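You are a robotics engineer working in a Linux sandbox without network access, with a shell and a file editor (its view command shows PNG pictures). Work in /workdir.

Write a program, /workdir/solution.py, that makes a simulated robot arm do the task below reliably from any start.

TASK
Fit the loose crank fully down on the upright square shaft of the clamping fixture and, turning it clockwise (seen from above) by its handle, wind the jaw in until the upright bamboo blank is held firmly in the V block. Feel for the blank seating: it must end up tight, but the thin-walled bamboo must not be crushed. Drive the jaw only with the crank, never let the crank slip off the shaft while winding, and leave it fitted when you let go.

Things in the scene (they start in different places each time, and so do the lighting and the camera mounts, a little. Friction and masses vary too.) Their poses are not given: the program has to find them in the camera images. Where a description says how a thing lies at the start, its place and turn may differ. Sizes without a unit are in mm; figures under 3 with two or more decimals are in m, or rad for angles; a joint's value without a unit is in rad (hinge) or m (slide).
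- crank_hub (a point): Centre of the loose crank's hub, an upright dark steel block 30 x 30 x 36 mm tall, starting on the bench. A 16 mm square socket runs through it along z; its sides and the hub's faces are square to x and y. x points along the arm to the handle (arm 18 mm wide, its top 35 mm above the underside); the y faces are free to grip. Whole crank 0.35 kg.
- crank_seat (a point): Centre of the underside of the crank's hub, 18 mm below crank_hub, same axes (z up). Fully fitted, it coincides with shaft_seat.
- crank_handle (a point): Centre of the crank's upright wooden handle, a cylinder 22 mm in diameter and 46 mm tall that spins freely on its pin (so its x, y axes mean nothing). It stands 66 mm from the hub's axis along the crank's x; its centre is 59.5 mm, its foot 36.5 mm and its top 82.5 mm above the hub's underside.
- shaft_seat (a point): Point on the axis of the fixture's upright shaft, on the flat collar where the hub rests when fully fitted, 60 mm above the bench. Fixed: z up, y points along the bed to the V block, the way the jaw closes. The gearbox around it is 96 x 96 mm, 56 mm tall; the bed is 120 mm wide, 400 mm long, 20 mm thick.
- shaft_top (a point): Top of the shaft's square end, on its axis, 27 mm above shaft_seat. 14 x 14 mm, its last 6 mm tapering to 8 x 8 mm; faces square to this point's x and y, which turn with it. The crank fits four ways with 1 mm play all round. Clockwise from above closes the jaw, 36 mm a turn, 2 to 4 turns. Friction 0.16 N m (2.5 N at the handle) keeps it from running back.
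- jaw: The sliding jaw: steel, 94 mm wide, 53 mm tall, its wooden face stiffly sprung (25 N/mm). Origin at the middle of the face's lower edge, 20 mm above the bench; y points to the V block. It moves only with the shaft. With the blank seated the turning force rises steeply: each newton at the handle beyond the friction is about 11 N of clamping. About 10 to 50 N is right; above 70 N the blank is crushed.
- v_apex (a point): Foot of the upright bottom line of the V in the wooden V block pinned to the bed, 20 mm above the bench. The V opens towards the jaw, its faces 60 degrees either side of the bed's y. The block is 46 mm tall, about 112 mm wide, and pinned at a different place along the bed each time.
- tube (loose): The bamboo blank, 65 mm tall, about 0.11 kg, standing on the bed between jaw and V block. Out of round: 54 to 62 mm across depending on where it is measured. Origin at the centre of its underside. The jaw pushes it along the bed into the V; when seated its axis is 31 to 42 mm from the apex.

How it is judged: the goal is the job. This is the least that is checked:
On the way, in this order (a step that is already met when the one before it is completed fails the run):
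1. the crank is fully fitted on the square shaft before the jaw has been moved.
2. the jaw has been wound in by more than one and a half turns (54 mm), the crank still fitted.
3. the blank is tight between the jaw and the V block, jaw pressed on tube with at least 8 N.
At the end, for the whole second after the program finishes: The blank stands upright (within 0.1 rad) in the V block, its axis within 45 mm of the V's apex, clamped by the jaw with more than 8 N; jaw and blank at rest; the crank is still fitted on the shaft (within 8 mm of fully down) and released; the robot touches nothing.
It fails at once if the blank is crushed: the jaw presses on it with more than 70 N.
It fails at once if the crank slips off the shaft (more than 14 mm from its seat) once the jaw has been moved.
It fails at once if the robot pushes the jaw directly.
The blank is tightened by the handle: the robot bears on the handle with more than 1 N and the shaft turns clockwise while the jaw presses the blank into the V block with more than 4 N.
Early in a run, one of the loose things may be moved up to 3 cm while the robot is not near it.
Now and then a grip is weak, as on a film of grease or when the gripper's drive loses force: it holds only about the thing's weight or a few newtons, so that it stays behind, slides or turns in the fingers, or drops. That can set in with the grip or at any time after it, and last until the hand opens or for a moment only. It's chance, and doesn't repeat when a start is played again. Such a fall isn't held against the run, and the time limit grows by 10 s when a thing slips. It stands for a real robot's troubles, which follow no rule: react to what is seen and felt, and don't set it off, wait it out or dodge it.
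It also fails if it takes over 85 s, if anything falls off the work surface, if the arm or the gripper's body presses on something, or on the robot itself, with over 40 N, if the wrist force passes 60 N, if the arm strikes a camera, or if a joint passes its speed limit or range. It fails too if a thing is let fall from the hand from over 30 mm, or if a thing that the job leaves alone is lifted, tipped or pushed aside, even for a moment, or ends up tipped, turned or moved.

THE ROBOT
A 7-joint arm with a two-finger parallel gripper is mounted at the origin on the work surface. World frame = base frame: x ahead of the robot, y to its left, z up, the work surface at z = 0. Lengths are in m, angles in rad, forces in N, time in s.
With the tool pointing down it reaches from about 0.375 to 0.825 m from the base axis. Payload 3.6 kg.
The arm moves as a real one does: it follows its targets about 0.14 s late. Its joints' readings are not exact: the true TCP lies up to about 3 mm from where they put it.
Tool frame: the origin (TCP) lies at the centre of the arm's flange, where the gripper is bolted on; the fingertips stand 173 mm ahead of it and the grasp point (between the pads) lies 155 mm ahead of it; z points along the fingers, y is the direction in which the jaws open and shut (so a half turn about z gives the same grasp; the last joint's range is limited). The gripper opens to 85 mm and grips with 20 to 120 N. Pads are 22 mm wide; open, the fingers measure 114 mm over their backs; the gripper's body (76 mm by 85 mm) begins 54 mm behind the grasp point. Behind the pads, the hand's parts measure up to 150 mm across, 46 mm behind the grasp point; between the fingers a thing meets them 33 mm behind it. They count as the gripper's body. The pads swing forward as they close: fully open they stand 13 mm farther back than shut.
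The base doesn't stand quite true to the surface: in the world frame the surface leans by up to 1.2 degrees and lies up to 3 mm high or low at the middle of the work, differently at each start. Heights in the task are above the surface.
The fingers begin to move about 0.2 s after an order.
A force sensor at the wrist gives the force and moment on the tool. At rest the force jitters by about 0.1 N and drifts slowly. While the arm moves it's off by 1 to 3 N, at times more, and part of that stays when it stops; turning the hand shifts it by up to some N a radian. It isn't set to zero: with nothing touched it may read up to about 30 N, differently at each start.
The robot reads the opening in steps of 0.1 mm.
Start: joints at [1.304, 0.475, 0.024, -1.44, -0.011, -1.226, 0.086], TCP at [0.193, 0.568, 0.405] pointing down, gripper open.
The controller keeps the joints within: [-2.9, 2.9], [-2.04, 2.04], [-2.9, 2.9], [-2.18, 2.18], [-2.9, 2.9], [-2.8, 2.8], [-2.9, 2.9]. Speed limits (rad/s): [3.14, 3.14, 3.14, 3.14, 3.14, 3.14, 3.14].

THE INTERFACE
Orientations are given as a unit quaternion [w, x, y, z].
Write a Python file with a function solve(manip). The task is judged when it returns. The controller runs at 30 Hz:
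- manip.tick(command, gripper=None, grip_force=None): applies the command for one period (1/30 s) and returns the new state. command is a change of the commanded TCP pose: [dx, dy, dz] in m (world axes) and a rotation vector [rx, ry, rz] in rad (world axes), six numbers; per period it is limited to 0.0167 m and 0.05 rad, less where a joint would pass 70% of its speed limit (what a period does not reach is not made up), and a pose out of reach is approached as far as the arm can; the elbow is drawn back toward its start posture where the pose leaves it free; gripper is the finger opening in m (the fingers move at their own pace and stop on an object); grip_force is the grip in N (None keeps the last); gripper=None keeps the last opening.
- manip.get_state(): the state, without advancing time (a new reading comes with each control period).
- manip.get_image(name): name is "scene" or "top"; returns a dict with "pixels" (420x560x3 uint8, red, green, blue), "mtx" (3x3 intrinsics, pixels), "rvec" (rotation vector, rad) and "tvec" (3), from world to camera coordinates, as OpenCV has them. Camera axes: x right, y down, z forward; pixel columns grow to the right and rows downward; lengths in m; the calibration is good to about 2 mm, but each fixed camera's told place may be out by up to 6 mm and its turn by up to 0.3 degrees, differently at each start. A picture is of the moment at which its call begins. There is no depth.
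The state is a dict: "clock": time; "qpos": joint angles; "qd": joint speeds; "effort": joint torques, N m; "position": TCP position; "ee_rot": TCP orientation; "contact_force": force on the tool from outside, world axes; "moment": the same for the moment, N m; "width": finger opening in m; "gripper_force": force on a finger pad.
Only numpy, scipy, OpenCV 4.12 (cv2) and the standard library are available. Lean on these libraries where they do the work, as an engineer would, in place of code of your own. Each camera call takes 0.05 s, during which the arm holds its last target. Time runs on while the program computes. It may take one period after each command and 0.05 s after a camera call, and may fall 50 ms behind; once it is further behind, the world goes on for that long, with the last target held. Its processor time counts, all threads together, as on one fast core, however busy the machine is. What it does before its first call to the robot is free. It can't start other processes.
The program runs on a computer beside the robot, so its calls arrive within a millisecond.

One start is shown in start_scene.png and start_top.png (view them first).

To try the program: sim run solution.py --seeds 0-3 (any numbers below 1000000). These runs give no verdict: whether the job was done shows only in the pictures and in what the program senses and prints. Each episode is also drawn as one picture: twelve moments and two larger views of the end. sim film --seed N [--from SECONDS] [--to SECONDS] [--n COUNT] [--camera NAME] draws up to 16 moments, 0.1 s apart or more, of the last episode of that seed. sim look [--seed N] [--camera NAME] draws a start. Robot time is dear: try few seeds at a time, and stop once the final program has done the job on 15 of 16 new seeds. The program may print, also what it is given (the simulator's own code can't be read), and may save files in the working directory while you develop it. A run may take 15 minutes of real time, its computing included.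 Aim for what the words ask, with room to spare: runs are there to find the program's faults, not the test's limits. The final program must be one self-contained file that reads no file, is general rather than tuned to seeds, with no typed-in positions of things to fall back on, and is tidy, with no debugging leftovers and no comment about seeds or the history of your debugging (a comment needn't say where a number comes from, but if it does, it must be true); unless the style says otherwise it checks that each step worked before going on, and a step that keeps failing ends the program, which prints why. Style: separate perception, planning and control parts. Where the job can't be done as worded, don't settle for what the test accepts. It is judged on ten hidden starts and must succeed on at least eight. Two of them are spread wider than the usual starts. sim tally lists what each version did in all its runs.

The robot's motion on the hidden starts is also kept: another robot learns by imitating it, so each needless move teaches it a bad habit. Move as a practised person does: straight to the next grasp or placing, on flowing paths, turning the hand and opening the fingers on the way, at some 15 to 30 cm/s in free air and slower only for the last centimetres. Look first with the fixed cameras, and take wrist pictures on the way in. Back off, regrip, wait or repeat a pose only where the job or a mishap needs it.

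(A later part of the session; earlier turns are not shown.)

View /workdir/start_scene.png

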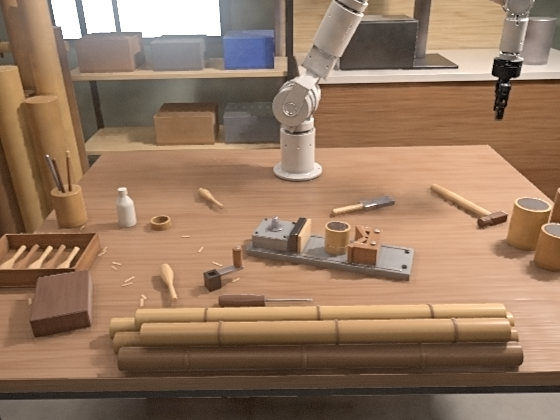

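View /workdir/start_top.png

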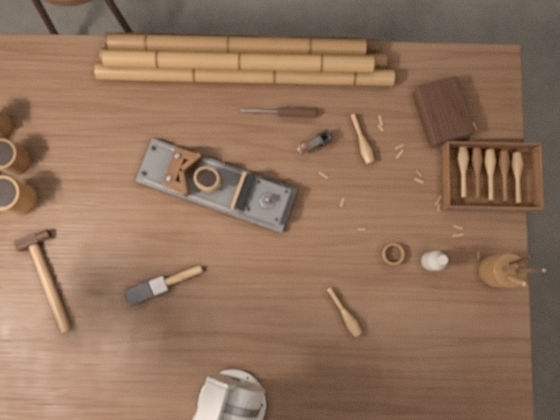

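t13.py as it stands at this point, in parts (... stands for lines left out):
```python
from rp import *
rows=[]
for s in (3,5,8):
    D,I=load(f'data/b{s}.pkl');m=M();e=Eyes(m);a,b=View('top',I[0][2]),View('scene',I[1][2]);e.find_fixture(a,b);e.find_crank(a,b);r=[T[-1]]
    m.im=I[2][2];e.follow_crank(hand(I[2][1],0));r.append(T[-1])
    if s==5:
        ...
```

```bash
cd /workdir; cat > solution.py <<'E'
"""Fits the crank on the fixture's shaft and winds the jaw in until the bamboo blank is tight.

Perception fits drawings of the things to the two fixed cameras' pictures and ties the cameras to the
arm by sighting the hand. Planning turns poses into timed paths. Control runs them and feels its way
where there is contact. Lengths are in m, angles in rad, forces in N.
"""
from collections import deque, namedtuple
from functools import partial

import cv2
import numpy as np
from scipy.interpolate import BPoly
from scipy.optimize import least_squares
from scipy.spatial.transform import Rotation

cv2.setNumThreads(1)


class Failure(Exception):
    """The job cannot go on; the message says why."""


class Mishap(Exception):
    """A step went wrong in a way that another try may mend."""


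# ================================================================ geometry

def rotation(vector):
    return cv2.Rodrigues(np.asarray(vector, float))[0]


def heading(angle):
    return np.array([np.cos(angle), np.sin(angle), 0.0])


def bearing(vector):
    return np.arctan2(vector[1], vector[0])


def wrap(angle, period=2 * np.pi):
    return (angle + period / 2) % period - period / 2


class Pose(namedtuple("Pose", "p R")):
    def apply(self, points):
        return np.asarray(points) @ self.R.T + self.p

    def local(self, points):
        return (np.asarray(points) - self.p) @ self.R

    def carry(self, other):
        """World pose of something whose pose in this frame is given."""
        return Pose(self.apply(other.p), self.R @ other.R)

    def inverse(self):
        return Pose(-self.p @ self.R, self.R.T)

    @property
    def yaw(self):
        return bearing(self.R[:, 0])


def upright(x, y, z, yaw=0.0):
    return Pose(np.array([x, y, z], float), rotation([0, 0, yaw]))


HUB_HALF, HUB_HEIGHT = 0.015, 0.036
CRANK_RADIUS, HANDLE_HEIGHT = 0.066, 0.0595
HUB_MIDDLE = np.array([0, 0, HUB_HEIGHT / 2])
SEAT_HEIGHT, SHAFT_LENGTH = 0.060, 0.027
JAW_PER_RADIAN = 0.036 / (2 * np.pi)

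# Dark screw heads on the gearbox and on the bed's far end; origin on the bench under the shaft.
SCREWS = np.array([[-0.037, -0.037, 0.058], [0.037, -0.037, 0.058],
                   [-0.037, 0.037, 0.058], [0.037, 0.037, 0.058],
                   [-0.035, 0.324, 0.023], [0.035, 0.324, 0.023]])


def resting(tumble, height):
    R = rotation(tumble)
    return Pose(np.array([0, 0, height]) - R @ HUB_MIDDLE, R)


# The ways the crank can rest, in a frame on the bench under the hub's middle.
RESTS = {"upright": resting([0, 0, 0], HUB_HEIGHT / 2),
         "tipped on its arm": resting([0, 0.45, 0], 0.0227),
         "on its left side": resting([-np.pi / 2, 0, 0], HUB_HALF),
         "on its right side": resting([np.pi / 2, 0, 0], HUB_HALF)}


def held_pose(hand, grip):
    """Pose of the crank in the hand: grip = (x and z of the hub's middle, pitch about the closing axis)."""
    R = rotation([0, grip[2], 0])
    return hand.carry(Pose(np.array([grip[0], 0, grip[1]]) - R @ HUB_MIDDLE, R))


# ================================================================ perception

class View:
    """One picture with its camera."""

    def __init__(self, name, image):
        self.name = name
        self.pixels = image["pixels"].astype(np.float32)
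        self.K = np.asarray(image["mtx"], float)
        R = rotation(image["rvec"])
        self.told = self.camera = Pose(-R.T @ np.asarray(image["tvec"], float), R.T)
        work_area = self.plan(upright(0, 0, 0), (0.2, -0.5), (0.6, 0.9), 0.02)
        self.bench = np.median(work_area.reshape(-1, 3), axis=0)

    def project(self, points, camera=None):
        ray = (camera or self.camera).local(points) @ self.K.T
        return ray[..., :2] / ray[..., 2:]

    def displacement(self, point, axes, shift):
        """How far a point must move along two axes for its image to shift by so many pixels."""
        slopes = (self.project(point + 0.01 * np.asarray(axes)) - self.project(point)) / 0.01
        return np.linalg.solve(slopes.T, shift)

    def plan(self, frame, corner, size, step):
        """The picture resampled on a frame's xy plane: rows run along y, columns along x."""
        cells = np.float32([[0, 0], [30, 0], [30, 30], [0, 30]])
        points = frame.apply(np.c_[cells * step + corner, np.zeros(4)])
        warp = cv2.getPerspectiveTransform(cells, np.float32(self.project(points)))
        shape = tuple(int(round(s / step)) for s in size)
        return cv2.warpPerspective(self.pixels, warp, shape, borderMode=cv2.BORDER_REPLICATE,
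                                   flags=cv2.INTER_LINEAR | cv2.WARP_INVERSE_MAP)

    def match(self, pattern, mask, origin, slack):
        """Least squared difference from a pattern cut out at origin, and the pixel shift that gives it."""
        size = np.add(pattern.shape[1::-1], 2 * slack)
        area = cv2.getRectSubPix(self.pixels, tuple(map(int, size)), tuple(origin - slack + (size - 1) / 2))
        least, _, shift, _ = cv2.minMaxLoc(cv2.matchTemplate(area, pattern, cv2.TM_SQDIFF, mask=mask))
        return least, np.subtract(shift, slack)


def warmth(pixels):
    """Red against blue: high on wood, lit or shaded, and near zero on steel."""
    return (pixels[..., 0] - pixels[..., 2]) / (pixels[..., 0] + pixels[..., 2] + 10)


def within_reach(xy):
    return np.abs(np.hypot(xy[..., 0], xy[..., 1]) - 0.6) < 0.29


def search_plan(top, height, step, turns, patches, allowed=within_reach):
    """Score and (x, y, turn) of the best place for a pattern of patches in the top view.

    A patch is (x0, x1, y0, y1, weight of steel, weight of darkness)."""
    corner = (0.1, -0.8)
    plan = top.plan(upright(0, 0, height), corner, (0.95, 1.6), step)
    steel = np.clip((0.8 - warmth(plan) / warmth(top.bench)) / 0.45, 0, 1)
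    dark = np.clip((0.65 - plan[..., 0] / top.bench[0]) / 0.3, 0, 1)
    half = int(np.abs(np.array(patches)[:, :4]).max() * 1.1 / step) + 1
    grid = np.dstack(np.meshgrid(*[np.arange(-half, half + 1) * step] * 2))
    xy = np.dstack(np.meshgrid(np.arange(plan.shape[1]), np.arange(plan.shape[0]))) * step + corner
    mask = np.uint8(allowed(xy))
    best = (-np.inf, None)
    for yaw in np.arange(turns) * 2 * np.pi / turns:
        x, y = np.moveaxis(grid @ rotation([0, 0, yaw])[:2, :2], -1, 0)
        kernels = np.zeros((2,) + x.shape, np.float32)
        for x0, x1, y0, y1, *weights in patches:
            inside = (x >= x0) & (x <= x1) & (y >= y0) & (y <= y1)
            kernels += np.multiply.outer(weights, inside / max(inside.sum(), 1))
        score = sum(cv2.filter2D(np.float32(layer), -1, kernel, borderType=cv2.BORDER_CONSTANT)
                    for layer, kernel in zip((steel, dark), kernels) if kernel.any())
        _, peak, _, (col, row) = cv2.minMaxLoc(score, mask)
        if peak > best[0]:
            best = (peak, np.r_[xy[row, col], yaw])
    return best


def spot_fixture(top):
    """Rough place of the fixture: a steel bed with wood all round and the gearbox at one end."""
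    patches = [(-0.055, 0.055, -0.195, -0.075, 1.0, 0), (-0.055, 0.055, -0.075, 0.195, 1.0, 0),
               (-0.09, -0.066, -0.2, 0.2, -0.5, 0), (0.066, 0.09, -0.2, 0.2, -0.5, 0),
               (-0.06, 0.06, -0.23, -0.205, -0.5, 0), (-0.06, 0.06, 0.205, 0.23, -0.5, 0)]
    score, (x, y, yaw) = search_plan(top, 0.025, 0.008, 60, patches)
    if score < 0.9:
        raise Failure("the fixture is not to be seen")
    return np.r_[upright(x, y, 0, yaw).apply([0, -0.14, 0])[:2], yaw]


def spot_crank(top, allowed):
    """Rough place of the upright crank: a dark steel hub and a narrow steel arm, on wood."""
    patches = [(-0.012, 0.012, -0.012, 0.012, 0.5, 1.0), (0.018, 0.05, -0.006, 0.006, 1.0, -0.3),
               (0.022, 0.06, 0.016, 0.028, -0.7, 0), (0.022, 0.06, -0.028, -0.016, -0.7, 0),
               (-0.04, -0.026, -0.02, 0.02, -0.5, -0.3),
               (-0.015, 0.015, 0.026, 0.038, -0.3, -0.2), (-0.015, 0.015, -0.038, -0.026, -0.3, -0.2)]
    return search_plan(top, HUB_HEIGHT, 0.004, 24, patches, allowed)[1]


def spot_hub(top, allowed):
    """Rough x and y of the hub, however the crank lies: a small dark steel block."""
    patches = [(-0.012, 0.012, -0.012, 0.012, 1.0, 1.0), (-0.04, 0.04, -0.04, 0.04, -0.6, -0.6)]
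    return search_plan(top, 0.03, 0.004, 1, patches, allowed)[1][:2]


def find_screws(view, guesses, slack):
    """Pixels of the fixture's screw heads (NaN where unseen), near one of the guessed poses."""
    grey = cv2.GaussianBlur(view.pixels.mean(axis=2), (0, 0), 0.6)
    pits = 1 - grey / (cv2.morphologyEx(grey, cv2.MORPH_CLOSE, np.ones((7, 7), np.uint8)) + 1e-3)
    capped = np.minimum(pits, 0.3)
    side = 2 * slack + 1
    best = (-1, None)
    for pose in guesses:
        expected = view.project(pose.apply(SCREWS))
        votes = sum(cv2.getRectSubPix(capped, (side, side), tuple(uv)) for uv in expected)
        _, peak, _, shift = cv2.minMaxLoc(votes)
        if peak > best[0]:
            best = (peak, expected + shift - slack)
    found = np.full((len(SCREWS), 2), np.nan)
    offsets = np.dstack(np.meshgrid(*[np.arange(-3, 4)] * 2))
    window = np.exp(-(offsets ** 2).sum(axis=2) / 8)
    for i, start in enumerate(best[1]):
        uv = start
        for _ in range(5):
            patch = cv2.getRectSubPix(pits, (7, 7), tuple(uv))
            weight = np.maximum(patch - 0.4 * patch[2:5, 2:5].max(), 0) * window + 1e-9
            uv = uv + np.tensordot(weight, offsets, 2) / weight.sum()
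        if patch[3, 3] > 0.12 and np.linalg.norm(uv - start) < 2:
            found[i] = uv
    return found


def measure_gap(top, fixture):
    """Distance along the bed from the jaw's wooden face to the apex of the wooden V."""
    step, corner, size = 0.001, (-0.044, 0.04), (0.088, 0.3)

    def slide(height, wood, steel, y, furthest):
        plan = top.plan(fixture.carry(upright(0, 0, height)), corner, size, step)
        pattern = np.float32(wood / wood.sum() - steel / steel.sum())
        score = cv2.matchTemplate(plan[..., 0] - plan[..., 2], pattern, cv2.TM_CCORR).ravel()
        places = corner[1] - y.min() + step * np.arange(len(score))
        return places[np.argmax(score[places < furthest])]

    across = np.abs(corner[0] + step * np.arange(round(size[0] / step)))
    x, y = np.meshgrid(across, step * np.arange(-20, 7))
    wood = (y > -0.0095) & (y <= 0)
    jaw = slide(0.073, wood, ~wood & ((y < 0) | (x > 0.03)), y, 0.14)
    x, y = np.meshgrid(across, step * np.arange(-34, 50))
    behind_face = y + x * np.tan(np.pi / 6)
    wood = (behind_face > 0) & (y < 0.042)
    return slide(0.066, wood, ~wood & (behind_face > -0.008), y, 0.3) - jaw


class Prism:
    """Upright convex solid. Faces of one shade get one colour; tint is its usual colour over the bench's."""

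    def __init__(self, outline, z0, z1, tint, shades):
        n = len(outline)
        self.tint = np.array(tint)
        self.corners = np.r_[np.c_[outline, np.full(n, z0)], np.c_[outline, np.full(n, z1)]]
        self.faces = [[i, (i + 1) % n, n + (i + 1) % n, n + i] for i in range(n)]
        self.faces += [list(range(n, 2 * n)), list(range(n - 1, -1, -1))]
        self.shades = [i * shades // n for i in range(n)] + [shades, shades]
        a, b, c = (self.corners[[face[k] for face in self.faces]] for k in range(3))
        self.anchors, self.normals = a, np.cross(b - a, c - b)


def box(x0, x1, y0, y1, z0, z1, tint):
    return Prism([(x0, y0), (x1, y0), (x1, y1), (x0, y1)], z0, z1, tint, 4)


def cylinder(x, radius, z0, z1, tint):
    return Prism([radius * heading(a)[:2] + (x, 0) for a in np.arange(18) * np.pi / 9], z0, z1, tint, 6)


HUB = box(-HUB_HALF, HUB_HALF, -HUB_HALF, HUB_HALF, 0, HUB_HEIGHT, (0.33, 0.38, 0.45))
SOCKET = box(-0.008, 0.008, -0.008, 0.008, HUB_HEIGHT - 1e-4, HUB_HEIGHT, (0.15, 0.2, 0.25))
ARM = box(HUB_HALF, 0.077, -0.009, 0.009, 0.030, 0.035, (0.75, 0.9, 1.15))
HANDLE = cylinder(CRANK_RADIUS, 0.011, 0.0365, 0.0825, (0.9, 0.8, 0.72))
CRANK_MARKS = np.array([HUB_MIDDLE, [CRANK_RADIUS, 0, 0.045]])

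# The hand, z up from the grasp point; the fingers as they stand on the hub.
BLACK, WHITE = (0.27, 0.35, 0.45), (1.1, 1.45, 1.85)
WRIST = [box(-0.016, 0.016, -0.036, 0.036, 0.075, 0.106, BLACK), cylinder(0, 0.0365, 0.106, 0.154, BLACK),
         cylinder(0, 0.026, 0.154, 0.172, WHITE), cylinder(0, 0.027, 0.172, 0.174, BLACK),
         cylinder(0, 0.029, 0.174, 0.19, WHITE)]
WRIST_MARK = np.array([0, 0, 0.15])
FINGERS = {side: [box(-0.0105, 0.0105, *sorted([side * 0.015, side * 0.026]), -0.016, 0.02, BLACK),
                  box(-0.0115, 0.0115, *sorted([side * 0.016, side * 0.04]), 0.022, 0.034, BLACK),
                  box(-0.014, 0.014, *sorted([side * 0.015, side * 0.05]), 0.034, 0.055, BLACK)]
           for side in (-1, 1)}


def crank_solids(view, pose, hand=None):
    """The crank's parts, with the fingers if it is held, far ones first."""
    x, y, z = pose.local(view.camera.p)
    order = 1 if z > HUB_HEIGHT else -1
    hub, arm = [(HUB, pose), (SOCKET, pose)][::order], [(ARM, pose), (HANDLE, pose)][::order]
    if hand is not None:
        near = 1 if y > 0 else -1
        hub = [(s, hand) for s in FINGERS[-near]] + hub + [(s, hand) for s in FINGERS[near]]
    return hub + arm if x > HUB_HALF else arm + hub


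def fill_in(values, weights, reach):
    known = np.float32(np.dstack([values * weights, weights]))
    spread = cv2.GaussianBlur(known, (0, 0), reach) + 0.01 * cv2.blur(known, (21, 21))
    return spread[..., :3] / (spread[..., 3:] + 1e-6)


def grow(mask, pixels):
    return cv2.dilate(np.float32(mask), np.ones((2 * pixels + 1,) * 2, np.uint8))


class Sketch:
    """Draws (solid, pose) pairs into a window of a view and fits them to the picture.

    The faces' colours are learnt from the picture, so the lighting does not matter. The background
    comes from a backdrop (an earlier view without the solids) or else from around their outline."""

    FINE = 4        # drawn points per pixel, each way
    SHADES = 7      # colours per solid

    def __init__(self, view, solids, margin=7, backdrop=None):
        self.view, self.solids = view, solids
        uv = np.concatenate([view.project(pose.apply(s.corners)) for s, pose in solids])
        limit = view.pixels.shape[1::-1]
        self.origin = np.clip(uv.min(axis=0).astype(int) - margin, 0, np.subtract(limit, 8))
        end = np.clip(uv.max(axis=0).astype(int) + margin + 1, self.origin + 8, limit)
        window = np.s_[self.origin[1]:end[1], self.origin[0]:end[0]]
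        self.sharp = [None if v is None else v.pixels[window] for v in (view, backdrop)]
        self.first_label = {s: 1 + i * self.SHADES for i, (s, _) in enumerate(solids)}
        self.palette = np.zeros((256, 4), np.uint8)
        for solid, first in self.first_label.items():
            self.palette[first:first + self.SHADES] = np.r_[np.clip(solid.tint * view.bench, 0, 255), 255]
        self.soften(0.1)

    def soften(self, pixels):
        """Blurs picture and drawing alike, which lets a fit start from further away."""
        self.picture, self.backdrop = (None if p is None else cv2.GaussianBlur(p, (0, 0), pixels)
                                       for p in self.sharp)
        self.blur = np.hypot(pixels, 0.85 if self.view.name == "top" else 0.3)

    def labels(self, solids):
        canvas = np.zeros(np.multiply(self.picture.shape[:2], self.FINE), np.uint8)
        for solid, pose in solids:
            uv = (self.view.project(pose.apply(solid.corners)) - self.origin + 0.5) * self.FINE - 0.5
            uv = np.int32(np.round(uv * 16))
            facing = ((pose.local(self.view.camera.p) - solid.anchors) * solid.normals).sum(axis=1) > 0
            for i in np.flatnonzero(facing):
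                label = self.first_label[solid] + solid.shades[i]
                cv2.fillConvexPoly(canvas, uv[solid.faces[i]], label, cv2.LINE_8, 4)
        return canvas

    def shrink(self, fine):
        small = cv2.resize(fine, self.picture.shape[1::-1], interpolation=cv2.INTER_AREA)
        return cv2.GaussianBlur(small, (0, 0), self.blur).astype(np.float32) / 255

    def draw(self, solids, background):
        """The solids painted over a background, and how much of each pixel they cover."""
        fine = self.palette.view(np.uint32).ravel().take(self.labels(solids))
        drawn = self.shrink(fine.view(np.uint8).reshape(fine.shape + (4,)))
        return np.float32(255 * drawn[..., :3] + (1 - drawn[..., 3:]) * background), drawn[..., 3]

    def seek(self, slack):
        """Mismatch and pixel shift at which the solids, in their usual tints, best match the picture."""
        pattern, cover = self.draw(self.solids, self.view.bench)
        mask = grow(cover > 0.2, 2)
        least, shift = self.view.match(pattern, mask, self.origin, slack)
        return least / ((mask * ((pattern - self.view.bench) ** 2).sum(axis=2)).sum() + 1), shift

    def track(self, later, slack):
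        """Pixel shift at which the solids, as they look in this picture, are found in a later view."""
        _, cover = self.draw(self.solids, self.view.bench)
        return later.match(self.picture, grow(cover > 0.2, 1), self.origin, slack)[1]

    def learn(self, solids):
        """Estimates the background, then the best colour for every face."""
        labels = self.labels(solids)
        cover = self.shrink(np.uint8(labels > 0) * 255)
        near = grow(cover > 0.15, 1)
        clear = (1 - near)[..., None]
        if self.backdrop is None:
            self.background = fill_in(self.picture, clear, 1.5)
        else:
            shading = (self.picture + 5) / (self.backdrop + 5)
            unchanged = (np.ptp(shading, axis=2) < 0.12) & (np.abs(shading[..., 0] - 0.9) < 0.3)
            self.background = self.backdrop * fill_in(shading, clear * unchanged[..., None] + 1e-4, 4)
        self.support = grow(near, 1) > 0
        seen = np.flatnonzero(np.bincount(labels.ravel())[1:]) + 1
        self.shares = np.zeros((self.support.sum(), len(seen)))
        for i, label in enumerate(seen):
            self.shares[:, i] = self.shrink(np.uint8(labels == label) * 255)[self.support]
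        siblings = np.equal.outer(*[(seen - 1) // self.SHADES] * 2)
        alike = 1.001 * np.eye(len(seen)) - siblings / siblings.sum(axis=1)
        self.unmix = np.linalg.solve(self.shares.T @ self.shares + 3 * alike, self.shares.T)
        own = (self.picture - (1 - cover[..., None]) * self.background)[self.support]
        self.palette[seen, :3] = np.clip(self.unmix @ own, 0, 255)

    def misfit(self, solids):
        return (self.draw(solids, self.background)[0] - self.picture)[self.support]

    def fit(self, model, start, steps, blurs=(1.5, 1.5, 1.0, 1.0, 0.6, 0.6)):
        """Robust Gauss-Newton on the parameters of model; a step moves the outline by about half a pixel.

        Returns them and the quality: the share of the contrast with the background that is explained."""
        x, steps = np.array(start, float), np.asarray(steps, float)
        for blur in blurs:
            self.soften(blur)
            self.learn(model(x))
            error = self.misfit(model(x))
            slopes = np.stack([self.misfit(model(x + d)) - self.misfit(model(x - d))
                               for d in np.diag(steps)], axis=-1) / 2
            slopes -= np.tensordot(self.shares, np.tensordot(self.unmix, slopes, 1), 1)
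            weight = 1 / (1 + (error ** 2).mean(axis=1) / 20 ** 2)
            weighted = (slopes * weight[:, None, None]).reshape(-1, len(x))
            normal = weighted.T @ slopes.reshape(-1, len(x)) + 200 * np.eye(len(x))
            x -= steps * np.clip(1.2 * np.linalg.solve(normal, weighted.T @ error.ravel()), -4, 4)
        contrast = np.abs(self.background - self.picture)[self.support].sum()
        return x, (contrast - np.abs(error).sum()) / (contrast + 1)


def seek_crank(view, pose_of, tries, axes, slack):
    """The tries for the crank's pose_of(x), each slid to its best place, best first.

    x[:2] move the crank along the two axes."""
    def seek(x):
        mismatch, shift = Sketch(view, crank_solids(view, pose_of(x)), 3).seek(slack)
        return mismatch, np.r_[x[:2] + view.displacement(pose_of(x).p, axes, shift), x[2:]]

    return [x for _, x in sorted((seek(np.array(x, float)) for x in tries), key=lambda found: found[0])]


def fit_crank(view, pose_of, starts, steps=(0.001, 0.001, 0.022), hand=None, backdrop=None):
    """The best x for the crank's pose_of(x) from any of the starts, and its quality."""
    def model(x):
        return crank_solids(view, pose_of(x), hand)

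    fits = [Sketch(view, model(x), backdrop=backdrop).fit(model, x, steps) for x in starts]
    return max(fits, key=lambda fit: fit[1])


class Survey:
    """Least-squares estimate of the cameras' errors, the bench's lean and the things' places."""

    def __init__(self):
        self.mean, self.spread, self.value, self.sightings = {}, {}, {}, []
        for name in ("top", "scene"):
            self.unknown(name, np.zeros(6), [0.0035] * 3 + [0.0025] * 3)
        self.unknown("bench", np.zeros(3), [0.003, 0.011, 0.011])

    def unknown(self, name, mean, spread):
        self.mean[name] = self.value[name] = np.array(mean, float)
        self.spread[name] = np.array(spread)

    def camera(self, view, value=None):
        error = (value or self.value)[view.name]
        return Pose(view.told.p + error[:3], rotation(error[3:]) @ view.told.R)

    def on_bench(self, place, value=None):
        """The frame on the bench at place = (x, y, turn)."""
        height, slope_x, slope_y = (value or self.value)["bench"]
        x, y, yaw = place
        return Pose(np.array([x, y, height + slope_x * (x - 0.55) + slope_y * (y + 0.1)]),
                    rotation([slope_y, -slope_x, 0]) @ rotation([0, 0, yaw]))

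    def frame(self, name, value=None):
        return self.on_bench((value or self.value)[name], value)

    def sight(self, view, points, pixels, spread):
        """Notes that points(value) were seen at these pixels."""
        self.sightings.append((view, points, pixels, spread))

    def solve(self):
        names = list(self.mean)
        cuts = np.cumsum([len(self.mean[n]) for n in names])[:-1]
        mean, spread, start = (np.concatenate([d[n] for n in names])
                               for d in (self.mean, self.spread, self.value))

        def unpack(x):
            return dict(zip(names, np.split(mean + x * spread, cuts)))

        def residuals(x):
            value = unpack(x)
            errors = np.nan_to_num(np.concatenate(
                [(view.project(points(value), self.camera(view, value)) - pixels).ravel() / sigma
                 for view, points, pixels, sigma in self.sightings]))
            return np.r_[errors / (1 + (errors / 2) ** 2) ** 0.25, x]

        result = least_squares(residuals, (start - mean) / spread, method="lm", ftol=1e-2, x_scale="jac")
        self.value = unpack(result.x)


class Eyes:
    """Knows where the fixture and the crank are."""

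    GOOD_FIT = 0.56
    FLAT = np.eye(3)[:2]

    def __init__(self, manip):
        self.manip = manip
        self.survey = Survey()
        top, scene = self.look("top"), self.look("scene")
        self.backdrop = scene
        self.find_fixture(top, scene)
        place = spot_crank(top, self.on_open_bench)
        self.rest = "upright"
        if not (self.confirm_crank(top, scene, place) or self.search_crank(top, scene, self.on_open_bench)):
            raise Failure("the crank is not to be seen")

    @property
    def seat(self):
        return self.survey.frame("fixture").carry(upright(0, 0, SEAT_HEIGHT))

    @property
    def crank(self):
        return self.survey.frame(self.crank_name).carry(RESTS[self.rest])

    @property
    def viewpoint(self):
        return self.backdrop.camera.p

    def look(self, name):
        view = View(name, self.manip.get_image(name))
        view.camera = self.survey.camera(view)
        return view

    def update(self, *views):
        self.survey.solve()
        for view in views:
            view.camera = self.survey.camera(view)

    def find_fixture(self, top, scene):
        survey = self.survey
        survey.unknown("fixture", spot_fixture(top), [0.1, 0.1, 1])
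        for view, turn, slack, needed in ((top, 0.08, 8, 4), (scene, 0.05, 14, 2)):
            guesses = [survey.on_bench(survey.value["fixture"] + (0, 0, t))
                       for t in np.arange(-turn, turn, 0.008)]
            screws = find_screws(view, guesses, slack)
            if np.isfinite(screws[:, 0]).sum() < needed:
                raise Failure(f"the fixture's screws are not to be seen in the {view.name} camera")
            survey.sight(view, lambda value: survey.frame("fixture", value).apply(SCREWS), screws, 0.3)
            self.update(top, scene)
        self.gap = measure_gap(top, survey.frame("fixture"))

    def on_open_bench(self, xy):
        seat = self.seat
        x, y = np.moveaxis((xy - seat.p[:2]) @ seat.R[:2, :2], -1, 0)
        return within_reach(xy) & ((np.abs(x) > 0.068) | (np.abs(y - 0.14) > 0.208))

    def rest_pose(self, rest, place):
        return self.survey.on_bench(place).carry(RESTS[rest])

    def fit_resting(self, view, rest, starts):
        steps = (0.0012 if view.name == "top" else 0.002, 0.0011, 0.025)
        return fit_crank(view, partial(self.rest_pose, rest), starts, steps)

    def note_crank(self, turn, turn_spread, sightings):
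        """Enters a new resting place of the crank in the survey, from (view, place) pairs."""
        survey, rest = self.survey, RESTS[self.rest]
        name = self.crank_name = f"crank {len(survey.mean)}"
        survey.unknown(name, np.r_[sightings[0][1][:2], turn], [0.1, 0.1, turn_spread])
        for view, place in sightings:
            pixels = view.project(survey.on_bench(place).carry(rest).apply(CRANK_MARKS))
            survey.sight(view, lambda value: survey.frame(name, value).carry(rest).apply(CRANK_MARKS),
                         pixels, 0.35)
        self.crank_view = sightings[-1][0]
        self.update(self.crank_view)

    def confirm_crank(self, top, scene, place):
        """Fits the crank at a rough place in both views; False if it is not there."""
        above, quality = self.fit_resting(top, self.rest, [place])
        if quality < self.GOOD_FIT:
            return False
        starts = seek_crank(scene, partial(self.rest_pose, self.rest), [above], self.FLAT, 3)
        aside, quality = self.fit_resting(scene, self.rest, [above] + starts)
        if quality < self.GOOD_FIT:
            return False
        self.note_crank(above[2], 1, [(top, above), (scene, aside)])
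        return True

    def search_crank(self, top, scene, allowed):
        """Finds the crank on the bench in whichever way it rests; False if it is not there."""
        hub = spot_hub(top, allowed)
        tries = [np.r_[hub, turn] for turn in np.arange(30) * np.pi / 15]
        found = []
        for rest in RESTS:
            for start in seek_crank(top, partial(self.rest_pose, rest), tries, self.FLAT, 4)[:3]:
                place, quality = self.fit_resting(top, rest, [start])
                moved, side_quality = self.fit_resting(scene, rest, [place])
                apart = np.linalg.norm((moved - place) * (1, 1, CRANK_RADIUS / 2))
                found.append((quality + side_quality - 10 * apart, rest, place))
        _, self.rest, place = max(found, key=lambda candidate: candidate[0])
        return self.confirm_crank(top, scene, place)

    def search_near(self, point):
        def allowed(xy):
            return self.on_open_bench(xy) & (np.linalg.norm(xy - point[:2], axis=-1) < 0.2)

        return self.search_crank(self.look("top"), self.look("scene"), allowed)

    def follow_crank(self, hand):
        """Looks again, with the hand just above it, for a crank that may have been shifted."""
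        scene = self.look("scene")
        self.sight_hand(scene, hand)
        before, known = self.crank_view, self.survey.value[self.crank_name]
        before.camera = scene.camera
        shift = Sketch(before, crank_solids(before, self.crank), 3).track(scene, 20)
        start = known + np.r_[scene.displacement(self.crank.p, self.FLAT, shift), 0]
        place, quality = self.fit_resting(scene, self.rest, [start])
        if quality < self.GOOD_FIT or abs(place[2] - known[2]) > 0.12:
            return False
        self.note_crank(known[2], 0.015, [(scene, place)])
        return True

    def sight_hand(self, view, hand):
        """Corrects the camera by where it sees the wrist."""
        axes = view.camera.R.T[:2]

        def model(x):
            return [(solid, Pose(hand.p + x @ axes, hand.R)) for solid in WRIST]

        mark = hand.apply(WRIST_MARK)
        start = view.displacement(mark, axes, Sketch(view, model(np.zeros(2)), 3).seek(10)[1])
        offset, quality = Sketch(view, model(start)).fit(model, start, (0.001, 0.001), (1.0, 0.6, 0.6))
        if quality > 0.45:
            self.survey.sight(view, lambda value: mark, view.project(mark + offset @ axes), 0.25)
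            self.update(view)

    def check_grip(self, hand, hand_at_pick, firm):
        """How the crank sits in the hand (see held_pose), or None if it cannot be made out."""
        survey, name, rest = self.survey, self.crank_name, RESTS[self.rest]

        def as_picked(value):
            x, _, z = hand_at_pick.local(survey.frame(name, value).carry(rest).apply(HUB_MIDDLE))
            return np.array([x, z, 0])

        scene = self.look("scene")
        self.sight_hand(scene, hand)
        pose_of = partial(held_pose, hand)
        tries = [as_picked(survey.value) + (0, 0, pitch) for pitch in (0, 0.2, 0.4, 0.6, 0.8, 1.0, 1.3)]
        starts = tries[:1] + seek_crank(scene, pose_of, tries, hand.R.T[::2], 8)[:1]
        grip, quality = fit_crank(scene, pose_of, starts, hand=hand, backdrop=self.backdrop)
        if quality < self.GOOD_FIT:
            return None
        if firm and self.rest == "upright" and np.all(np.abs(grip - tries[0]) < (0.012, 0.006, 0.08)):
            # If it has not slipped, it shows where it really stood, which fixes the scene camera's range.
            survey.sight(scene, lambda value: pose_of(as_picked(value)).apply(HUB_MIDDLE),
                         scene.project(pose_of(grip).apply(HUB_MIDDLE)), 0.25)
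            self.update()
        return grip

    def crank_on_shaft(self, turn, spread):
        """Height above the seat and turn of the crank on the shaft, or None if it is not there."""
        scene, seat = self.look("scene"), self.seat
        axes = np.array([scene.camera.R[:, 0], seat.R[:, 2]])

        def pose_of(x):
            return Pose(seat.p + x[:2] @ axes, seat.R @ rotation([0, 0, x[2] - seat.yaw]))

        tries = [(0, 0.008, turn + t) for t in np.linspace(-spread, spread, 1 + 2 * round(spread / 0.12))]
        starts = seek_crank(scene, pose_of, tries, axes, 7)[:4] + [(0, 0, turn)]
        x, quality = fit_crank(scene, pose_of, starts)
        return x[1:] if quality > 0.5 and abs(x[0]) < 0.006 and x[1] > -0.006 else None


# ================================================================ planning
# A goal of the hand is six numbers: the grasp point, a lean about world x and y, and the turn.

TICK = 1 / 30
UP = np.array([0, 0, 1.0, 0, 0, 0])
HUB_GRASP = upright(0.002, 0, 0.027)    # the hand in the crank's frame
HANDLE_GRASP_HEIGHT = 0.063


def goal_pose(goal):
    return Pose(goal[:3], rotation([goal[3], goal[4], 0]) @ rotation([0, 0, goal[5]]))


def goal_of(pose, near_turn):
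    """The goal for a pose, its turn counted the short way from near_turn."""
    lean = np.cross([0, 0, 1], pose.R[:, 2]) / np.sinc(np.arccos(min(pose.R[2, 2], 1)) / np.pi)
    turn = Pose(pose.p, rotation(-lean) @ pose.R).yaw
    return np.r_[pose.p, lean[:2], near_turn + wrap(turn - near_turn)]


def plan_path(points, speed=0.28, start_speed=0.0, end_speed=0.0):
    """One goal per tick along the Bezier curve of these goals, with limited acceleration."""
    acceleration, metres_per_radian = 0.7, 0.21
    goals = BPoly(np.array(points)[:, None, :], [0, 1])(np.linspace(0, 1, 200))
    moves = np.diff(goals, axis=0)
    lengths = np.maximum(np.linalg.norm(moves[:, :3], axis=1),
                         metres_per_radian * np.linalg.norm(moves[:, 3:], axis=1)) + 1e-9
    along = np.r_[0, np.cumsum(lengths)]
    bend = np.linalg.norm(np.diff(moves[:, :3] / lengths[:, None], axis=0), axis=1) / lengths[1:]
    limits = np.r_[start_speed, np.minimum(speed, np.sqrt(acceleration / (bend + 1e-9))), end_speed]
    speeds = np.sqrt((limits ** 2 + 2 * acceleration * np.abs(along - along[:, None])).min(axis=1))
    times = np.r_[0, np.cumsum(2 * lengths / (speeds[1:] + speeds[:-1]))]
    ticks = np.linspace(0, times[-1], int(np.ceil(times[-1] / TICK)) + 1)[1:]
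    return np.stack([np.interp(ticks, times, column) for column in goals.T], axis=1)


def plan_reach(start, end, end_speed):
    """A sweep that keeps clear of the robot's base and comes down on the end from above."""
    if np.linalg.norm(end[:2] - start[:2]) < 0.06:
        return plan_path([start, np.r_[start[:2], end[2], start[3:]], end])
    middle = (2 * start + end) / 3
    middle[:2] *= max(1, 0.56 / np.linalg.norm(middle[:2]))
    middle[2:] = np.r_[max(start[2] - 0.03, end[2] + 0.08), (start[3:] + end[3:]) / 2]
    return plan_path([start, middle, end + 0.08 * UP, end], 0.3, 0, end_speed)


def plan_descent(start, grasp):
    """Down to a grasp, in line with it and slow before the fingertips pass the thing's top."""
    near = grasp + 0.028 * UP
    return np.r_[plan_path([start, grasp + 0.055 * UP, grasp + 0.05 * UP, near], 0.16, 0.04, 0.06),
                 plan_path([near, grasp], 0.06, 0.06)]


def plan_carry(start, end):
    """Up off the bench, across, and down from above."""
    top = np.r_[start[:2], end[2] + 0.01, (start[3:] + end[3:]) / 2]
    return plan_path([start, start + 0.07 * UP, top, end + 0.035 * UP, end])


def wrist_strain(tool_turn, point):
    """How far a turn of the tool at this point would take the last joint beyond its easy range."""
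    return max(abs(tool_turn - bearing(point)) - 2.55, 0)


def choose_turns(tool_turn, crank, seat, viewpoint):
    """The tool's turn for gripping the hub, and the further turn that squares the crank with the shaft.

    Least turning wins, among the fits in which the scene camera sees both hub and handle."""
    def cost(option):
        grip, carry = option
        aspect = abs(wrap(crank.yaw + carry - bearing(viewpoint - seat.p)))
        hidden = max(abs(aspect - 1.28) - 0.55, 0)
        strain = wrist_strain(grip, crank.p) + wrist_strain(grip + carry, seat.p)
        return 0.3 * abs(grip - tool_turn) + abs(carry) + 15 * hidden + 100 * strain

    return min(((wrap(crank.yaw, np.pi) + i * np.pi, wrap(seat.yaw - crank.yaw, np.pi / 2) + k * np.pi / 2)
                for i in (-1, 0, 1) for k in range(-3, 4)), key=cost)


def plan_righting(crank, tool_turn):
    """Goals for taking the handle of a crank that lies on its side, and for standing it up.

    The hand leans along the handle, and ends leaning the other way, sideways to the arm."""
    axis = heading(bearing(crank.R[:, 2]))
    across = np.cross([0, 0, 1], axis)
    handle = crank.apply([CRANK_RADIUS, 0, HANDLE_HEIGHT + 0.002])
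    turn = min((wrap(bearing(axis), np.pi) + i * np.pi for i in (-1, 0, 1)),
               key=lambda t: abs(t - bearing(handle)) + 0.2 * abs(t - tool_turn))
    lean = 0.6
    grasp = np.r_[handle + (0, 0, 0.008), lean * across[:2], turn]
    swing = wrap(bearing(handle) + np.pi / 2 - bearing(axis), np.pi)
    final_lean = (lean - np.pi / 2) * rotation([0, 0, swing]) @ across
    bench = handle[2] - HUB_HALF
    return grasp, np.r_[handle[:2], bench + HANDLE_HEIGHT + 0.002, final_lean[:2], turn + swing]


def search_spiral(along):
    """Moves per tick of a widening spiral, longer along the direction in which the aim is least sure."""
    angles = np.sqrt(np.linspace(0, 1, 170)) * 5 * np.pi
    ellipse = 0.00065 * angles[:, None] * np.c_[np.cos(angles), 0.65 * np.sin(angles)]
    return np.c_[np.diff(ellipse, axis=0) @ rotation([0, 0, along])[:2, :2].T, np.zeros((169, 4))]


def search_twist():
    """Moves per tick of a twist one way and then the other, wide enough to meet the square."""
    return np.outer(np.r_[np.full(50, 0.016), np.full(100, -0.016)], [0, 0, 0, 0, 0, 1])


def winding_speed(gap, rise, side_force):
    """Handle speed: brisk until the blank could be seating, creeping once the turning force rises."""
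    cruise = np.interp(gap, [0.071, 0.081], [0.05, 0.17])
    unremarkable = np.interp(cruise, [0.05, 0.17], [0.6, 1.5])
    easing = min(np.interp(rise - unremarkable, [0, 1], [1, 0]), np.interp(side_force, [12, 22], [1, 0]))
    return 0.012 + (cruise - 0.012) * easing


# ================================================================ control

def deadband(value, width):
    return value - np.clip(value, -width, width)


class Arm:
    """Moves the hand's frame (grasp point, z up) and keeps track of what it feels."""

    START = np.array([0.193, 0.568, 0.405])     # the TCP's target at the start
    GRASP_POINT = 0.155
    LAG = 0.14

    def __init__(self, manip):
        self.manip = manip
        self.half_turns = 0
        self.grip_force, self.weak_ticks = 0, 0
        self.wrenches = deque(maxlen=10)
        self.read(manip.get_state())
        self.sent = upright(*self.START, self.hand.yaw)
        self.goal = np.r_[self.START - (0, 0, self.GRASP_POINT), 0, 0, self.hand.yaw]
        self.history = deque([np.r_[self.clock, self.goal[:3]]], maxlen=10)
        self.trim = np.zeros(3)

    def read(self, state):
        R = Rotation.from_quat(state["ee_rot"], scalar_first=True).as_matrix() @ np.diag([1, -1, -1])
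        self.hand = Pose(state["position"] - self.GRASP_POINT * R[:, 2],
                         R @ rotation([0, 0, np.pi * self.half_turns]))
        self.clock, self.width = state["clock"], state["width"]
        self.wrenches.append(state["contact_force"])
        self.weak_ticks = self.weak_ticks + 1 if state["gripper_force"] < 0.7 * self.grip_force else 0

    def relabel(self, half_turns):
        """The hand is symmetric: its frame is turned so that x can always point to the handle."""
        self.goal[5] += np.pi * (half_turns - self.half_turns)
        self.half_turns = half_turns
        self.read(self.manip.get_state())

    @property
    def tool_turn(self):
        return self.goal[5] - np.pi * self.half_turns

    @property
    def due(self):
        """Where the hand would be now if nothing held it back."""
        times, *axes = np.array(self.history).T
        return np.array([np.interp(self.clock - self.LAG, times, axis) for axis in axes])

    def force(self, ticks=1):
        return np.mean(list(self.wrenches)[-ticks:], axis=0)

    def step(self, goal=None, opening=None, grip_force=None):
        if goal is not None:
            self.goal = np.array(goal, float)
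        R = goal_pose(np.r_[self.goal[:5], self.tool_turn]).R
        move = self.goal[:3] + self.trim + self.GRASP_POINT * R[:, 2] - self.sent.p
        turn = Rotation.from_matrix(R @ self.sent.R.T).as_rotvec()
        move *= min(1, 0.016 / (np.linalg.norm(move) + 1e-12))
        turn *= min(1, 0.049 / (np.linalg.norm(turn) + 1e-12))
        self.sent = Pose(self.sent.p + move, rotation(turn) @ self.sent.R)
        self.read(self.manip.tick(np.r_[move, turn], gripper=opening, grip_force=grip_force))
        self.history.append(np.r_[self.clock, self.goal[:3]])

    def follow(self, path, until=None, opening=None):
        """Runs along a path in free air; returns False if until() cut it short."""
        for goal in path:
            slow = np.linalg.norm(goal[:3] - self.due) < 0.006
            self.step(goal, opening)
            if slow:
                self.trim += 0.03 * np.clip(self.due - self.hand.p, -0.005, 0.005)
            if until and until():
                return False
        return True

    def settle(self, ticks=4, until=None):
        return self.follow([self.goal] * ticks, until)

    def descend(self, path, limit=7):
        """Follows a path down, but stops on meeting something; returns False if it did."""
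        zero = self.force(8)
        if self.follow(path, lambda: self.force()[2] - zero[2] > limit):
            return True
        self.step(np.r_[self.hand.p + (0, 0, 0.001), self.goal[3:]])
        return False

    def rise(self, height, opening=None):
        self.follow(plan_path([self.goal, self.goal + height * UP], 0.22), opening=opening)

    def close(self, force):
        """Closes the fingers, giving way to the thing between them; returns its width."""
        zero, widths = self.force(4), [self.width]
        self.step(opening=0.0, grip_force=force)
        while len(widths) < 40 and not (widths[-1] < widths[0] - 0.002 and widths[-3:][0] - widths[-1] < 2e-4):
            give = np.clip(2e-5 * deadband(self.force() - zero, 2), -4e-4, 4e-4)
            self.step(self.goal + np.r_[give, 0, 0, 0])
            widths.append(self.width)
        self.grip_force, self.weak_ticks = force, 0
        return self.width

    def open(self, opening):
        """Lets go, and returns as soon as the pads are clear."""
        self.grip_force = 0
        clear = min(max(self.width, 0.022) + 0.004, opening - 0.002)
        for _ in range(25):
            self.step(opening=opening)
            if self.width > clear:
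                break


class Fitter:
    """Lowers the held crank on to the shaft by feel."""

    PRESS, STIFFNESS = 9.0, 12e3
    ON_SQUARE = 0.018   # below this height the socket has passed the taper

    def __init__(self, arm, seated, blind_direction):
        self.arm, self.seat_height, self.blind_direction = arm, seated[2], blind_direction
        self.zero = arm.force(4)
        above = seated + SHAFT_LENGTH * UP
        arm.follow(plan_path([arm.goal, above + 0.007 * UP, above + 0.003 * UP], 0.08, 0, 0.02))

    @property
    def height(self):
        return self.arm.hand.p[2] - self.seat_height

    def push(self, ticks=1):
        return self.arm.force(ticks) - self.zero

    def step(self, move=0.0):
        """One tick downwards, with limited force, giving way sideways."""
        arm, push = self.arm, self.push()
        speed = np.interp(arm.goal[2] - self.seat_height, [0.002, 0.007, 0.015, 0.019], [0.012, 0.05, 0.05, 0.018])
        goal = arm.goal + move
        goal[:2] += np.clip(1e-3 * deadband(push[:2], 0.8), -0.015, 0.015) * TICK
        goal[2] -= speed * TICK
        if push[2] > 2.5:
            goal[2] = max(goal[2], arm.due[2] + (push[2] - self.PRESS) / self.STIFFNESS)
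        arm.step(goal)

    def press(self):
        """Goes down, steered by the taper, until the crank goes no further."""
        heights = []
        while len(heights) < 150 and self.height > -0.005:
            heights.append(self.height)
            patience = 3 if self.height < 0.003 else 12
            if len(heights) > patience and heights[-patience] - self.height < 3e-4 and self.push(3)[2] > 5:
                return
            self.step()

    def search(self, moves, until):
        for move in moves:
            self.step(move)
            if until():
                break
        self.press()

    def run(self):
        """Returns whether the hub was felt to land on its seat."""
        self.press()
        stopped = self.height
        if stopped > SHAFT_LENGTH - 0.004:
            self.search(search_spiral(self.blind_direction),
                        lambda: self.height < stopped - 0.0025 or np.linalg.norm(self.push(2)[:2]) > 10)
        if self.height > self.ON_SQUARE:
            self.search(search_twist(), lambda: self.height < self.ON_SQUARE + 0.001)
        return abs(self.height) < 0.004 and self.push(3)[2] > 3


class Winder:
    """Leads the handle round the shaft, giving way to the crank's circle, and feels for the blank."""

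    TIGHT = 2.6     # at the handle, beyond the friction: nearly 30 N of clamping
    GAPS = (0.048, 0.078)   # between jaw and apex when the blank can be seated

    def __init__(self, arm, seat, angle, gap):
        self.arm, self.centre, self.normal = arm, seat.p.copy(), seat.R[:, 2]
        self.angle = self.first_angle = angle
        self.first_gap = gap
        self.angles, self.pulls = [], []

    @property
    def gap(self):
        return self.first_gap - (self.first_angle - self.angle) * JAW_PER_RADIAN

    def on_circle(self, angle, radius=CRANK_RADIUS):
        offset = radius * heading(angle)
        return self.centre + offset + (0, 0, HANDLE_GRASP_HEIGHT - offset @ self.normal)

    def friction(self):
        """The turning force shortly before now, unless that was itself unusually high."""
        behind, pulls = np.array(self.angles) - self.angle, np.array(self.pulls)
        earlier = behind > 0.4
        if (earlier & (behind < 1.4)).sum() < 8:
            return np.median(pulls[earlier]) if earlier.sum() > 8 else 3.0
        return min(np.median(pulls[earlier & (behind < 1.4)]), np.median(pulls[earlier]) + 0.6)

    def wind(self, zero):
        """Winds until the blank is tight; zero is what the force sensor reads with the hand free."""
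        arm = self.arm
        aim = self.angle + wrap(bearing(arm.hand.p - self.centre) - self.angle)
        lift = level = arm.goal[2] - self.on_circle(aim)[2]
        speed, radius, tight_ticks = 0.0, CRANK_RADIUS, 0
        recent = deque([0.0] * 4, maxlen=4)
        while tight_ticks < 7:
            if arm.width < 0.016 or arm.weak_ticks > 4:
                raise Mishap("the handle slipped in the fingers")
            self.angle += wrap(bearing(arm.hand.p - self.centre) - self.angle)
            force, outward = arm.force() - zero, heading(self.angle)
            recent.append(force @ heading(self.angle + np.pi / 2))
            self.angles.append(self.angle)
            self.pulls.append(recent[-1])
            rise = np.mean(recent) - self.friction()
            if self.gap < self.GAPS[0]:
                raise Failure("the jaw is past where the blank should have seated")

            # Once tight, the handle is held still for a moment to see that the force stays.
            if rise > (self.TIGHT - 0.8 if tight_ticks else self.TIGHT):
                tight_ticks, speed = tight_ticks + 1, 0.0
            else:
                tight_ticks = 0
                speed += np.clip(winding_speed(self.gap, rise, abs(force @ outward)) - speed, -0.03, 0.014)
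            aim -= speed * TICK / CRANK_RADIUS

            give = np.clip(deadband(force @ outward, 0.5), -25, 25) * TICK
            self.centre += 5e-4 * give * outward
            radius = np.clip(radius + 1.5e-4 * give, CRANK_RADIUS - 0.002, CRANK_RADIUS + 0.002)
            lift = np.clip(lift + 2.5e-4 * (force[2] - 0.5) * TICK, level - 0.004, level + 0.003)
            arm.step(np.r_[self.on_circle(aim, radius) + (0, 0, lift), arm.goal[3:]])
        if self.gap > self.GAPS[1]:
            raise Mishap("the crank is stiff well before the blank can have seated")


class Job:
    """The task, step by step, with what to do when a step goes wrong."""

    HUB_OPENING, HANDLE_OPENING = 0.052, 0.046
    HUB_FORCE, HANDLE_FORCE = 70, 50
    LOOK_HEIGHT = 0.08
    MOST_LEAN = 0.4
    TRIES = 5

    def __init__(self, manip):
        self.eyes = Eyes(manip)
        self.arm = Arm(manip)

    def run(self):
        self.retry(self.fit_crank)
        self.retry(self.wind)
        self.arm.open(self.HANDLE_OPENING)
        self.arm.rise(0.07)
        seen = self.eyes.crank_on_shaft(self.winder.angle, 0)
        if seen is None or seen[0] > 0.008:
            raise Failure("the blank is tight, but the crank is not seen fully down on the shaft")

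    def retry(self, step):
        for attempt in range(self.TRIES):
            try:
                return step(attempt > 0)
            except Mishap as mishap:
                last = mishap
                print(f"{self.arm.clock:.1f} s: {mishap}")
        raise Failure(f"{self.TRIES} tries failed; in the last, {last}")

    # ---- getting the crank on the shaft

    def fit_crank(self, again):
        if again and self.recover_crank():
            return
        self.pick_crank()
        self.insert(self.carry_crank())

    def pick_crank(self):
        arm, eyes = self.arm, self.eyes
        self.last_seen = eyes.crank.p
        turn, self.carry_turn = choose_turns(arm.tool_turn, eyes.crank, eyes.seat, eyes.viewpoint)
        arm.relabel(round((eyes.crank.yaw - turn) / np.pi))
        grasp = goal_of(eyes.crank.carry(HUB_GRASP), eyes.crank.yaw)
        arm.follow(plan_reach(arm.goal, grasp + self.LOOK_HEIGHT * UP, 0.05), opening=self.HUB_OPENING)
        if not eyes.follow_crank(arm.hand):
            raise Mishap("the crank is not as it was last seen")
        self.grip_hub(goal_of(eyes.crank.carry(HUB_GRASP), arm.goal[5]))

    def grip_hub(self, grasp):
        arm = self.arm
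        if not arm.descend(plan_descent(arm.goal, grasp)):
            raise Mishap("a finger landed on something")
        if not 0.026 < arm.close(self.HUB_FORCE) < 0.0315:
            arm.open(self.HUB_OPENING)
            raise Mishap("the pads did not close flat on the hub")

    def carry_crank(self):
        """Brings the crank to just above the shaft; returns how it sits in the hand."""
        arm, eyes = self.arm, self.eyes
        picked, hand_at_pick, firm = arm.goal, arm.hand, True
        turn = picked[5] + self.carry_turn
        turn += wrap(eyes.seat.yaw - turn, np.pi / 2)
        hover = goal_of(self.on_shaft(turn, SHAFT_LENGTH + 0.012).carry(HUB_GRASP), turn)

        def slipping():
            nonlocal firm
            firm = firm and not arm.weak_ticks
            return arm.width < 0.024 or arm.weak_ticks > 4

        if not (arm.follow(plan_carry(picked, hover), slipping) and arm.settle(4, slipping)):
            self.put_back(picked, 0)
            raise Mishap("the crank slipped in the fingers")
        grip = eyes.check_grip(arm.hand, hand_at_pick, firm)
        if grip is None or abs(grip[2]) > self.MOST_LEAN or grip[1] < -0.022:
            self.put_back(picked, 0 if grip is None else grip[2])
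            raise Mishap("the crank does not sit well in the hand")
        return grip

    def on_shaft(self, turn, height):
        seat = self.eyes.seat
        return seat.carry(upright(0, 0, height, turn - seat.yaw))

    def put_back(self, picked, pitch):
        """Sets the crank down where it came from, unless it has already left the fingers."""
        arm = self.arm

        def empty():
            return arm.width < 0.024

        lean = np.clip(pitch, -self.MOST_LEAN, self.MOST_LEAN)
        down = goal_of(goal_pose(picked).carry(Pose(np.zeros(3), rotation([0, -lean, 0]))), picked[5])
        if not empty() and np.linalg.norm(arm.goal[:2] - down[:2]) > 0.03:
            over = np.r_[down[:2], max(arm.goal[2], down[2] + 0.06), down[3:]]
            arm.follow(plan_path([arm.goal, over, down + 0.06 * UP], 0.22), empty)
        if not empty():
            arm.descend(plan_path([arm.goal, down], 0.06))
            arm.settle(3)
        self.last_seen = arm.hand.p
        arm.open(self.HUB_OPENING)

    def insert(self, grip):
        arm, eyes = self.arm, self.eyes
        if abs(grip[2]) < 0.04:     # within the socket's play
            grip = grip * (1, 1, 0)
        in_hand = held_pose(upright(0, 0, 0), grip)
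        seat, turn = eyes.seat, arm.goal[5]
        seated = goal_of(self.on_shaft(turn, 0).carry(in_hand.inverse()), turn)
        fitter = Fitter(arm, seated, bearing(seat.p - eyes.viewpoint))
        landed = fitter.run()
        self.last_seen = arm.hand.p
        if landed:
            self.winder = Winder(arm, Pose(arm.hand.apply(in_hand.p), seat.R), arm.goal[5], eyes.gap)
        arm.open(self.HUB_OPENING)
        if not landed:
            raise Mishap("the hub was not felt to land on its seat")

    def recover_crank(self):
        """Finds the crank after a mishap and readies it for picking; True if it ends up fitted."""
        arm, eyes = self.arm, self.eyes
        if np.linalg.norm(self.last_seen[:2] - eyes.seat.p[:2]) < 0.04:
            arm.rise(self.LOOK_HEIGHT, self.HUB_OPENING)
            seen = eyes.crank_on_shaft(arm.goal[5], 0.6)
            if seen is not None:
                height, turn = seen
                if height < 0.004:
                    self.winder = Winder(arm, eyes.seat, turn, eyes.gap)
                else:
                    self.grip_hub(goal_of(self.on_shaft(turn, height).carry(HUB_GRASP), arm.goal[5]))
                    self.insert(np.array([-HUB_GRASP.p[0], HUB_MIDDLE[2] - HUB_GRASP.p[2], 0]))
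                return True
        elif np.linalg.norm(self.last_seen[:2] - eyes.crank.p[:2]) < 0.03:
            above = goal_of(eyes.crank.carry(HUB_GRASP), arm.goal[5]) + self.LOOK_HEIGHT * UP
            arm.follow(plan_reach(arm.goal, above, 0), opening=self.HUB_OPENING)
            if eyes.follow_crank(arm.hand):
                return False
        self.search_crank()
        if "side" in eyes.rest:
            self.right_crank()
            self.search_crank()
            if "side" in eyes.rest:
                raise Mishap("the crank fell over again")
        return False

    def search_crank(self):
        """Takes the arm out of the top camera's way and searches around where the crank was last."""
        arm = self.arm
        turn = bearing(self.last_seen) + 0.5
        aside = np.r_[0.55 * heading(turn)[:2], 0.2, 0, 0, arm.goal[5] + turn - bearing(arm.goal)]
        arm.follow(plan_path([arm.goal, np.r_[arm.goal[:2], 0.2, arm.goal[3:]], aside]), opening=self.HUB_OPENING)
        arm.settle()
        if not self.eyes.search_near(self.last_seen):
            raise Failure("the crank is lost, or lies in a way that the hand cannot take it")

    def right_crank(self):
        """Stands up a crank that lies on its side: held by the handle, the hub swings underneath."""
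        arm = self.arm
        arm.relabel(0)
        grasp, stood = plan_righting(self.eyes.crank, arm.goal[5])
        self.last_seen = grasp[:3]
        arm.follow(plan_reach(arm.goal, grasp + self.LOOK_HEIGHT * UP, 0.05), opening=self.HANDLE_OPENING)
        if arm.descend(plan_descent(arm.goal, grasp)) and 0.017 < arm.close(100) < 0.025:
            arm.follow(plan_path([arm.goal, grasp + 0.09 * UP], 0.07))
            arm.follow(plan_path([arm.goal, stood + 0.03 * UP], 0.16))
            arm.descend(plan_path([arm.goal, stood - 0.012 * UP], 0.025), 5)
        arm.open(self.HUB_OPENING)
        away = arm.goal + np.r_[0.05 * arm.hand.R[:, 2], 0, 0, 0]
        arm.follow(plan_path([arm.goal, away, np.r_[away[:2], 0.17, 0, 0, away[5]]], 0.2))

    # ---- winding

    def wind(self, again):
        arm, winder = self.arm, self.winder
        if again:
            arm.step(np.r_[arm.hand.p, arm.goal[3:]])
            arm.open(self.HANDLE_OPENING)
            arm.rise(0.06)
            seen = self.eyes.crank_on_shaft(winder.angle + 0.2, 0.6)
            if seen is None:
                raise Failure("the crank is not seen on the shaft")
            winder.angle = seen[1]
        lean = goal_of(self.eyes.seat, 0)[3:5]
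        grasp = np.r_[winder.on_circle(winder.angle), lean, arm.goal[5]]
        if arm.goal[2] < grasp[2]:
            arm.follow(plan_path([arm.goal, np.r_[arm.goal[:2], grasp[2:]], grasp], 0.2))
        elif not arm.descend(plan_descent(arm.goal, grasp)):
            raise Mishap("a finger landed on the handle")
        arm.settle(3)
        zero = arm.force(3)
        if not 0.018 < arm.close(self.HANDLE_FORCE) < 0.025:
            raise Mishap("the pads did not close on the handle")
        winder.wind(zero)


def solve(manip):
    try:
        Job(manip).run()
    except Failure as reason:
        print("Stopped:", reason)
    else:
        print("The blank is clamped and the crank is left fitted.")
E
cat > rp.py <<'E'
import time,pickle,sys,solution as S
from solution import *
from pl import load
np.set_printoptions(precision=4,suppress=True,linewidth=200)
class M:
    def __init__(s,ims): s.q=list(ims)
    def get_image(s,n): return s.q.pop(0)
def hand(st,yaw):
    R=Rotation.from_quat(st['ee_rot'],scalar_first=True).as_matrix()@np.diag([1,-1,-1]);h=Pose(st['position']-.155*R[:,2],R)
    return h if abs(wrap(h.yaw-yaw))<1.57 else Pose(h.p,R@rotation([0,0,np.pi]))
T=[];Q=[];of=Sketch.fit
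def fit(s,model,*a):
    x,q=of(s,model,*a);s.soften(.1);s.learn(model(x));syn=s.draw(model(x),s.background)[0]
    t=np.zeros((2,70,70,3))
    for k,im in enumerate((s.picture,syn)): im=im[:70,:70];t[k,:im.shape[0],:im.shape[1]]=im
    T.append(cv2.resize((np.hstack(t).clip(0,255)/255)**.7*255,None,fx=3,fy=3,interpolation=cv2.INTER_CUBIC));Q.append(q);return x,q
Sketch.fit=fit
def replay(f):
    D,I=load(f);e=Eyes(M([i[2] for i in I]));ok=e.follow_crank(hand(I[2][1],0))
    if D['gripper_force'].max()<50 or not ok: return e,None,None,ok
    st=lambda k:{'position':D['position'][k],'ee_rot':D['ee_rot'][k]}
    k=np.argmax(D['gripper_force']>30)+3;j=np.searchsorted(D['t'],I[3][1]['clock'])
    h0=hand(st(k),e.crank.yaw);flip=abs(wrap(h0.yaw-np.arctan2(D['R'][k,1,0],D['R'][k,0,0])))>1
    hk=lambda s,j:hand(s,np.arctan2(D['R'][j,1,0],D['R'][j,0,0])+np.pi*flip)
    s0=e.seat.p;g=e.check_grip(hk(I[3][1],j),h0,D['gripper_force'][k:j].min()>49)
    end=j+np.argmax(D['gripper_force'][j:]<10)-8 if (D['gripper_force'][j:]<10).any() else len(D['t'])-1
    return e,g,held_pose(hk(st(end),end),g).p if g is not None else None,s0
if __name__=='__main__':
    for s in range(14):
        Q.clear();e,g,p,s0=replay(f'data/b{s}.pkl')
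        print(s,np.round(Q,2),g,None if p is None else ((p-e.seat.p)*1e3).round(1),None if p is None else ((e.seat.p-s0)*1e3).round(1))
E
export OMP_NUM_THREADS=1 OPENBLAS_NUM_THREADS=1; python3 rp.py
```

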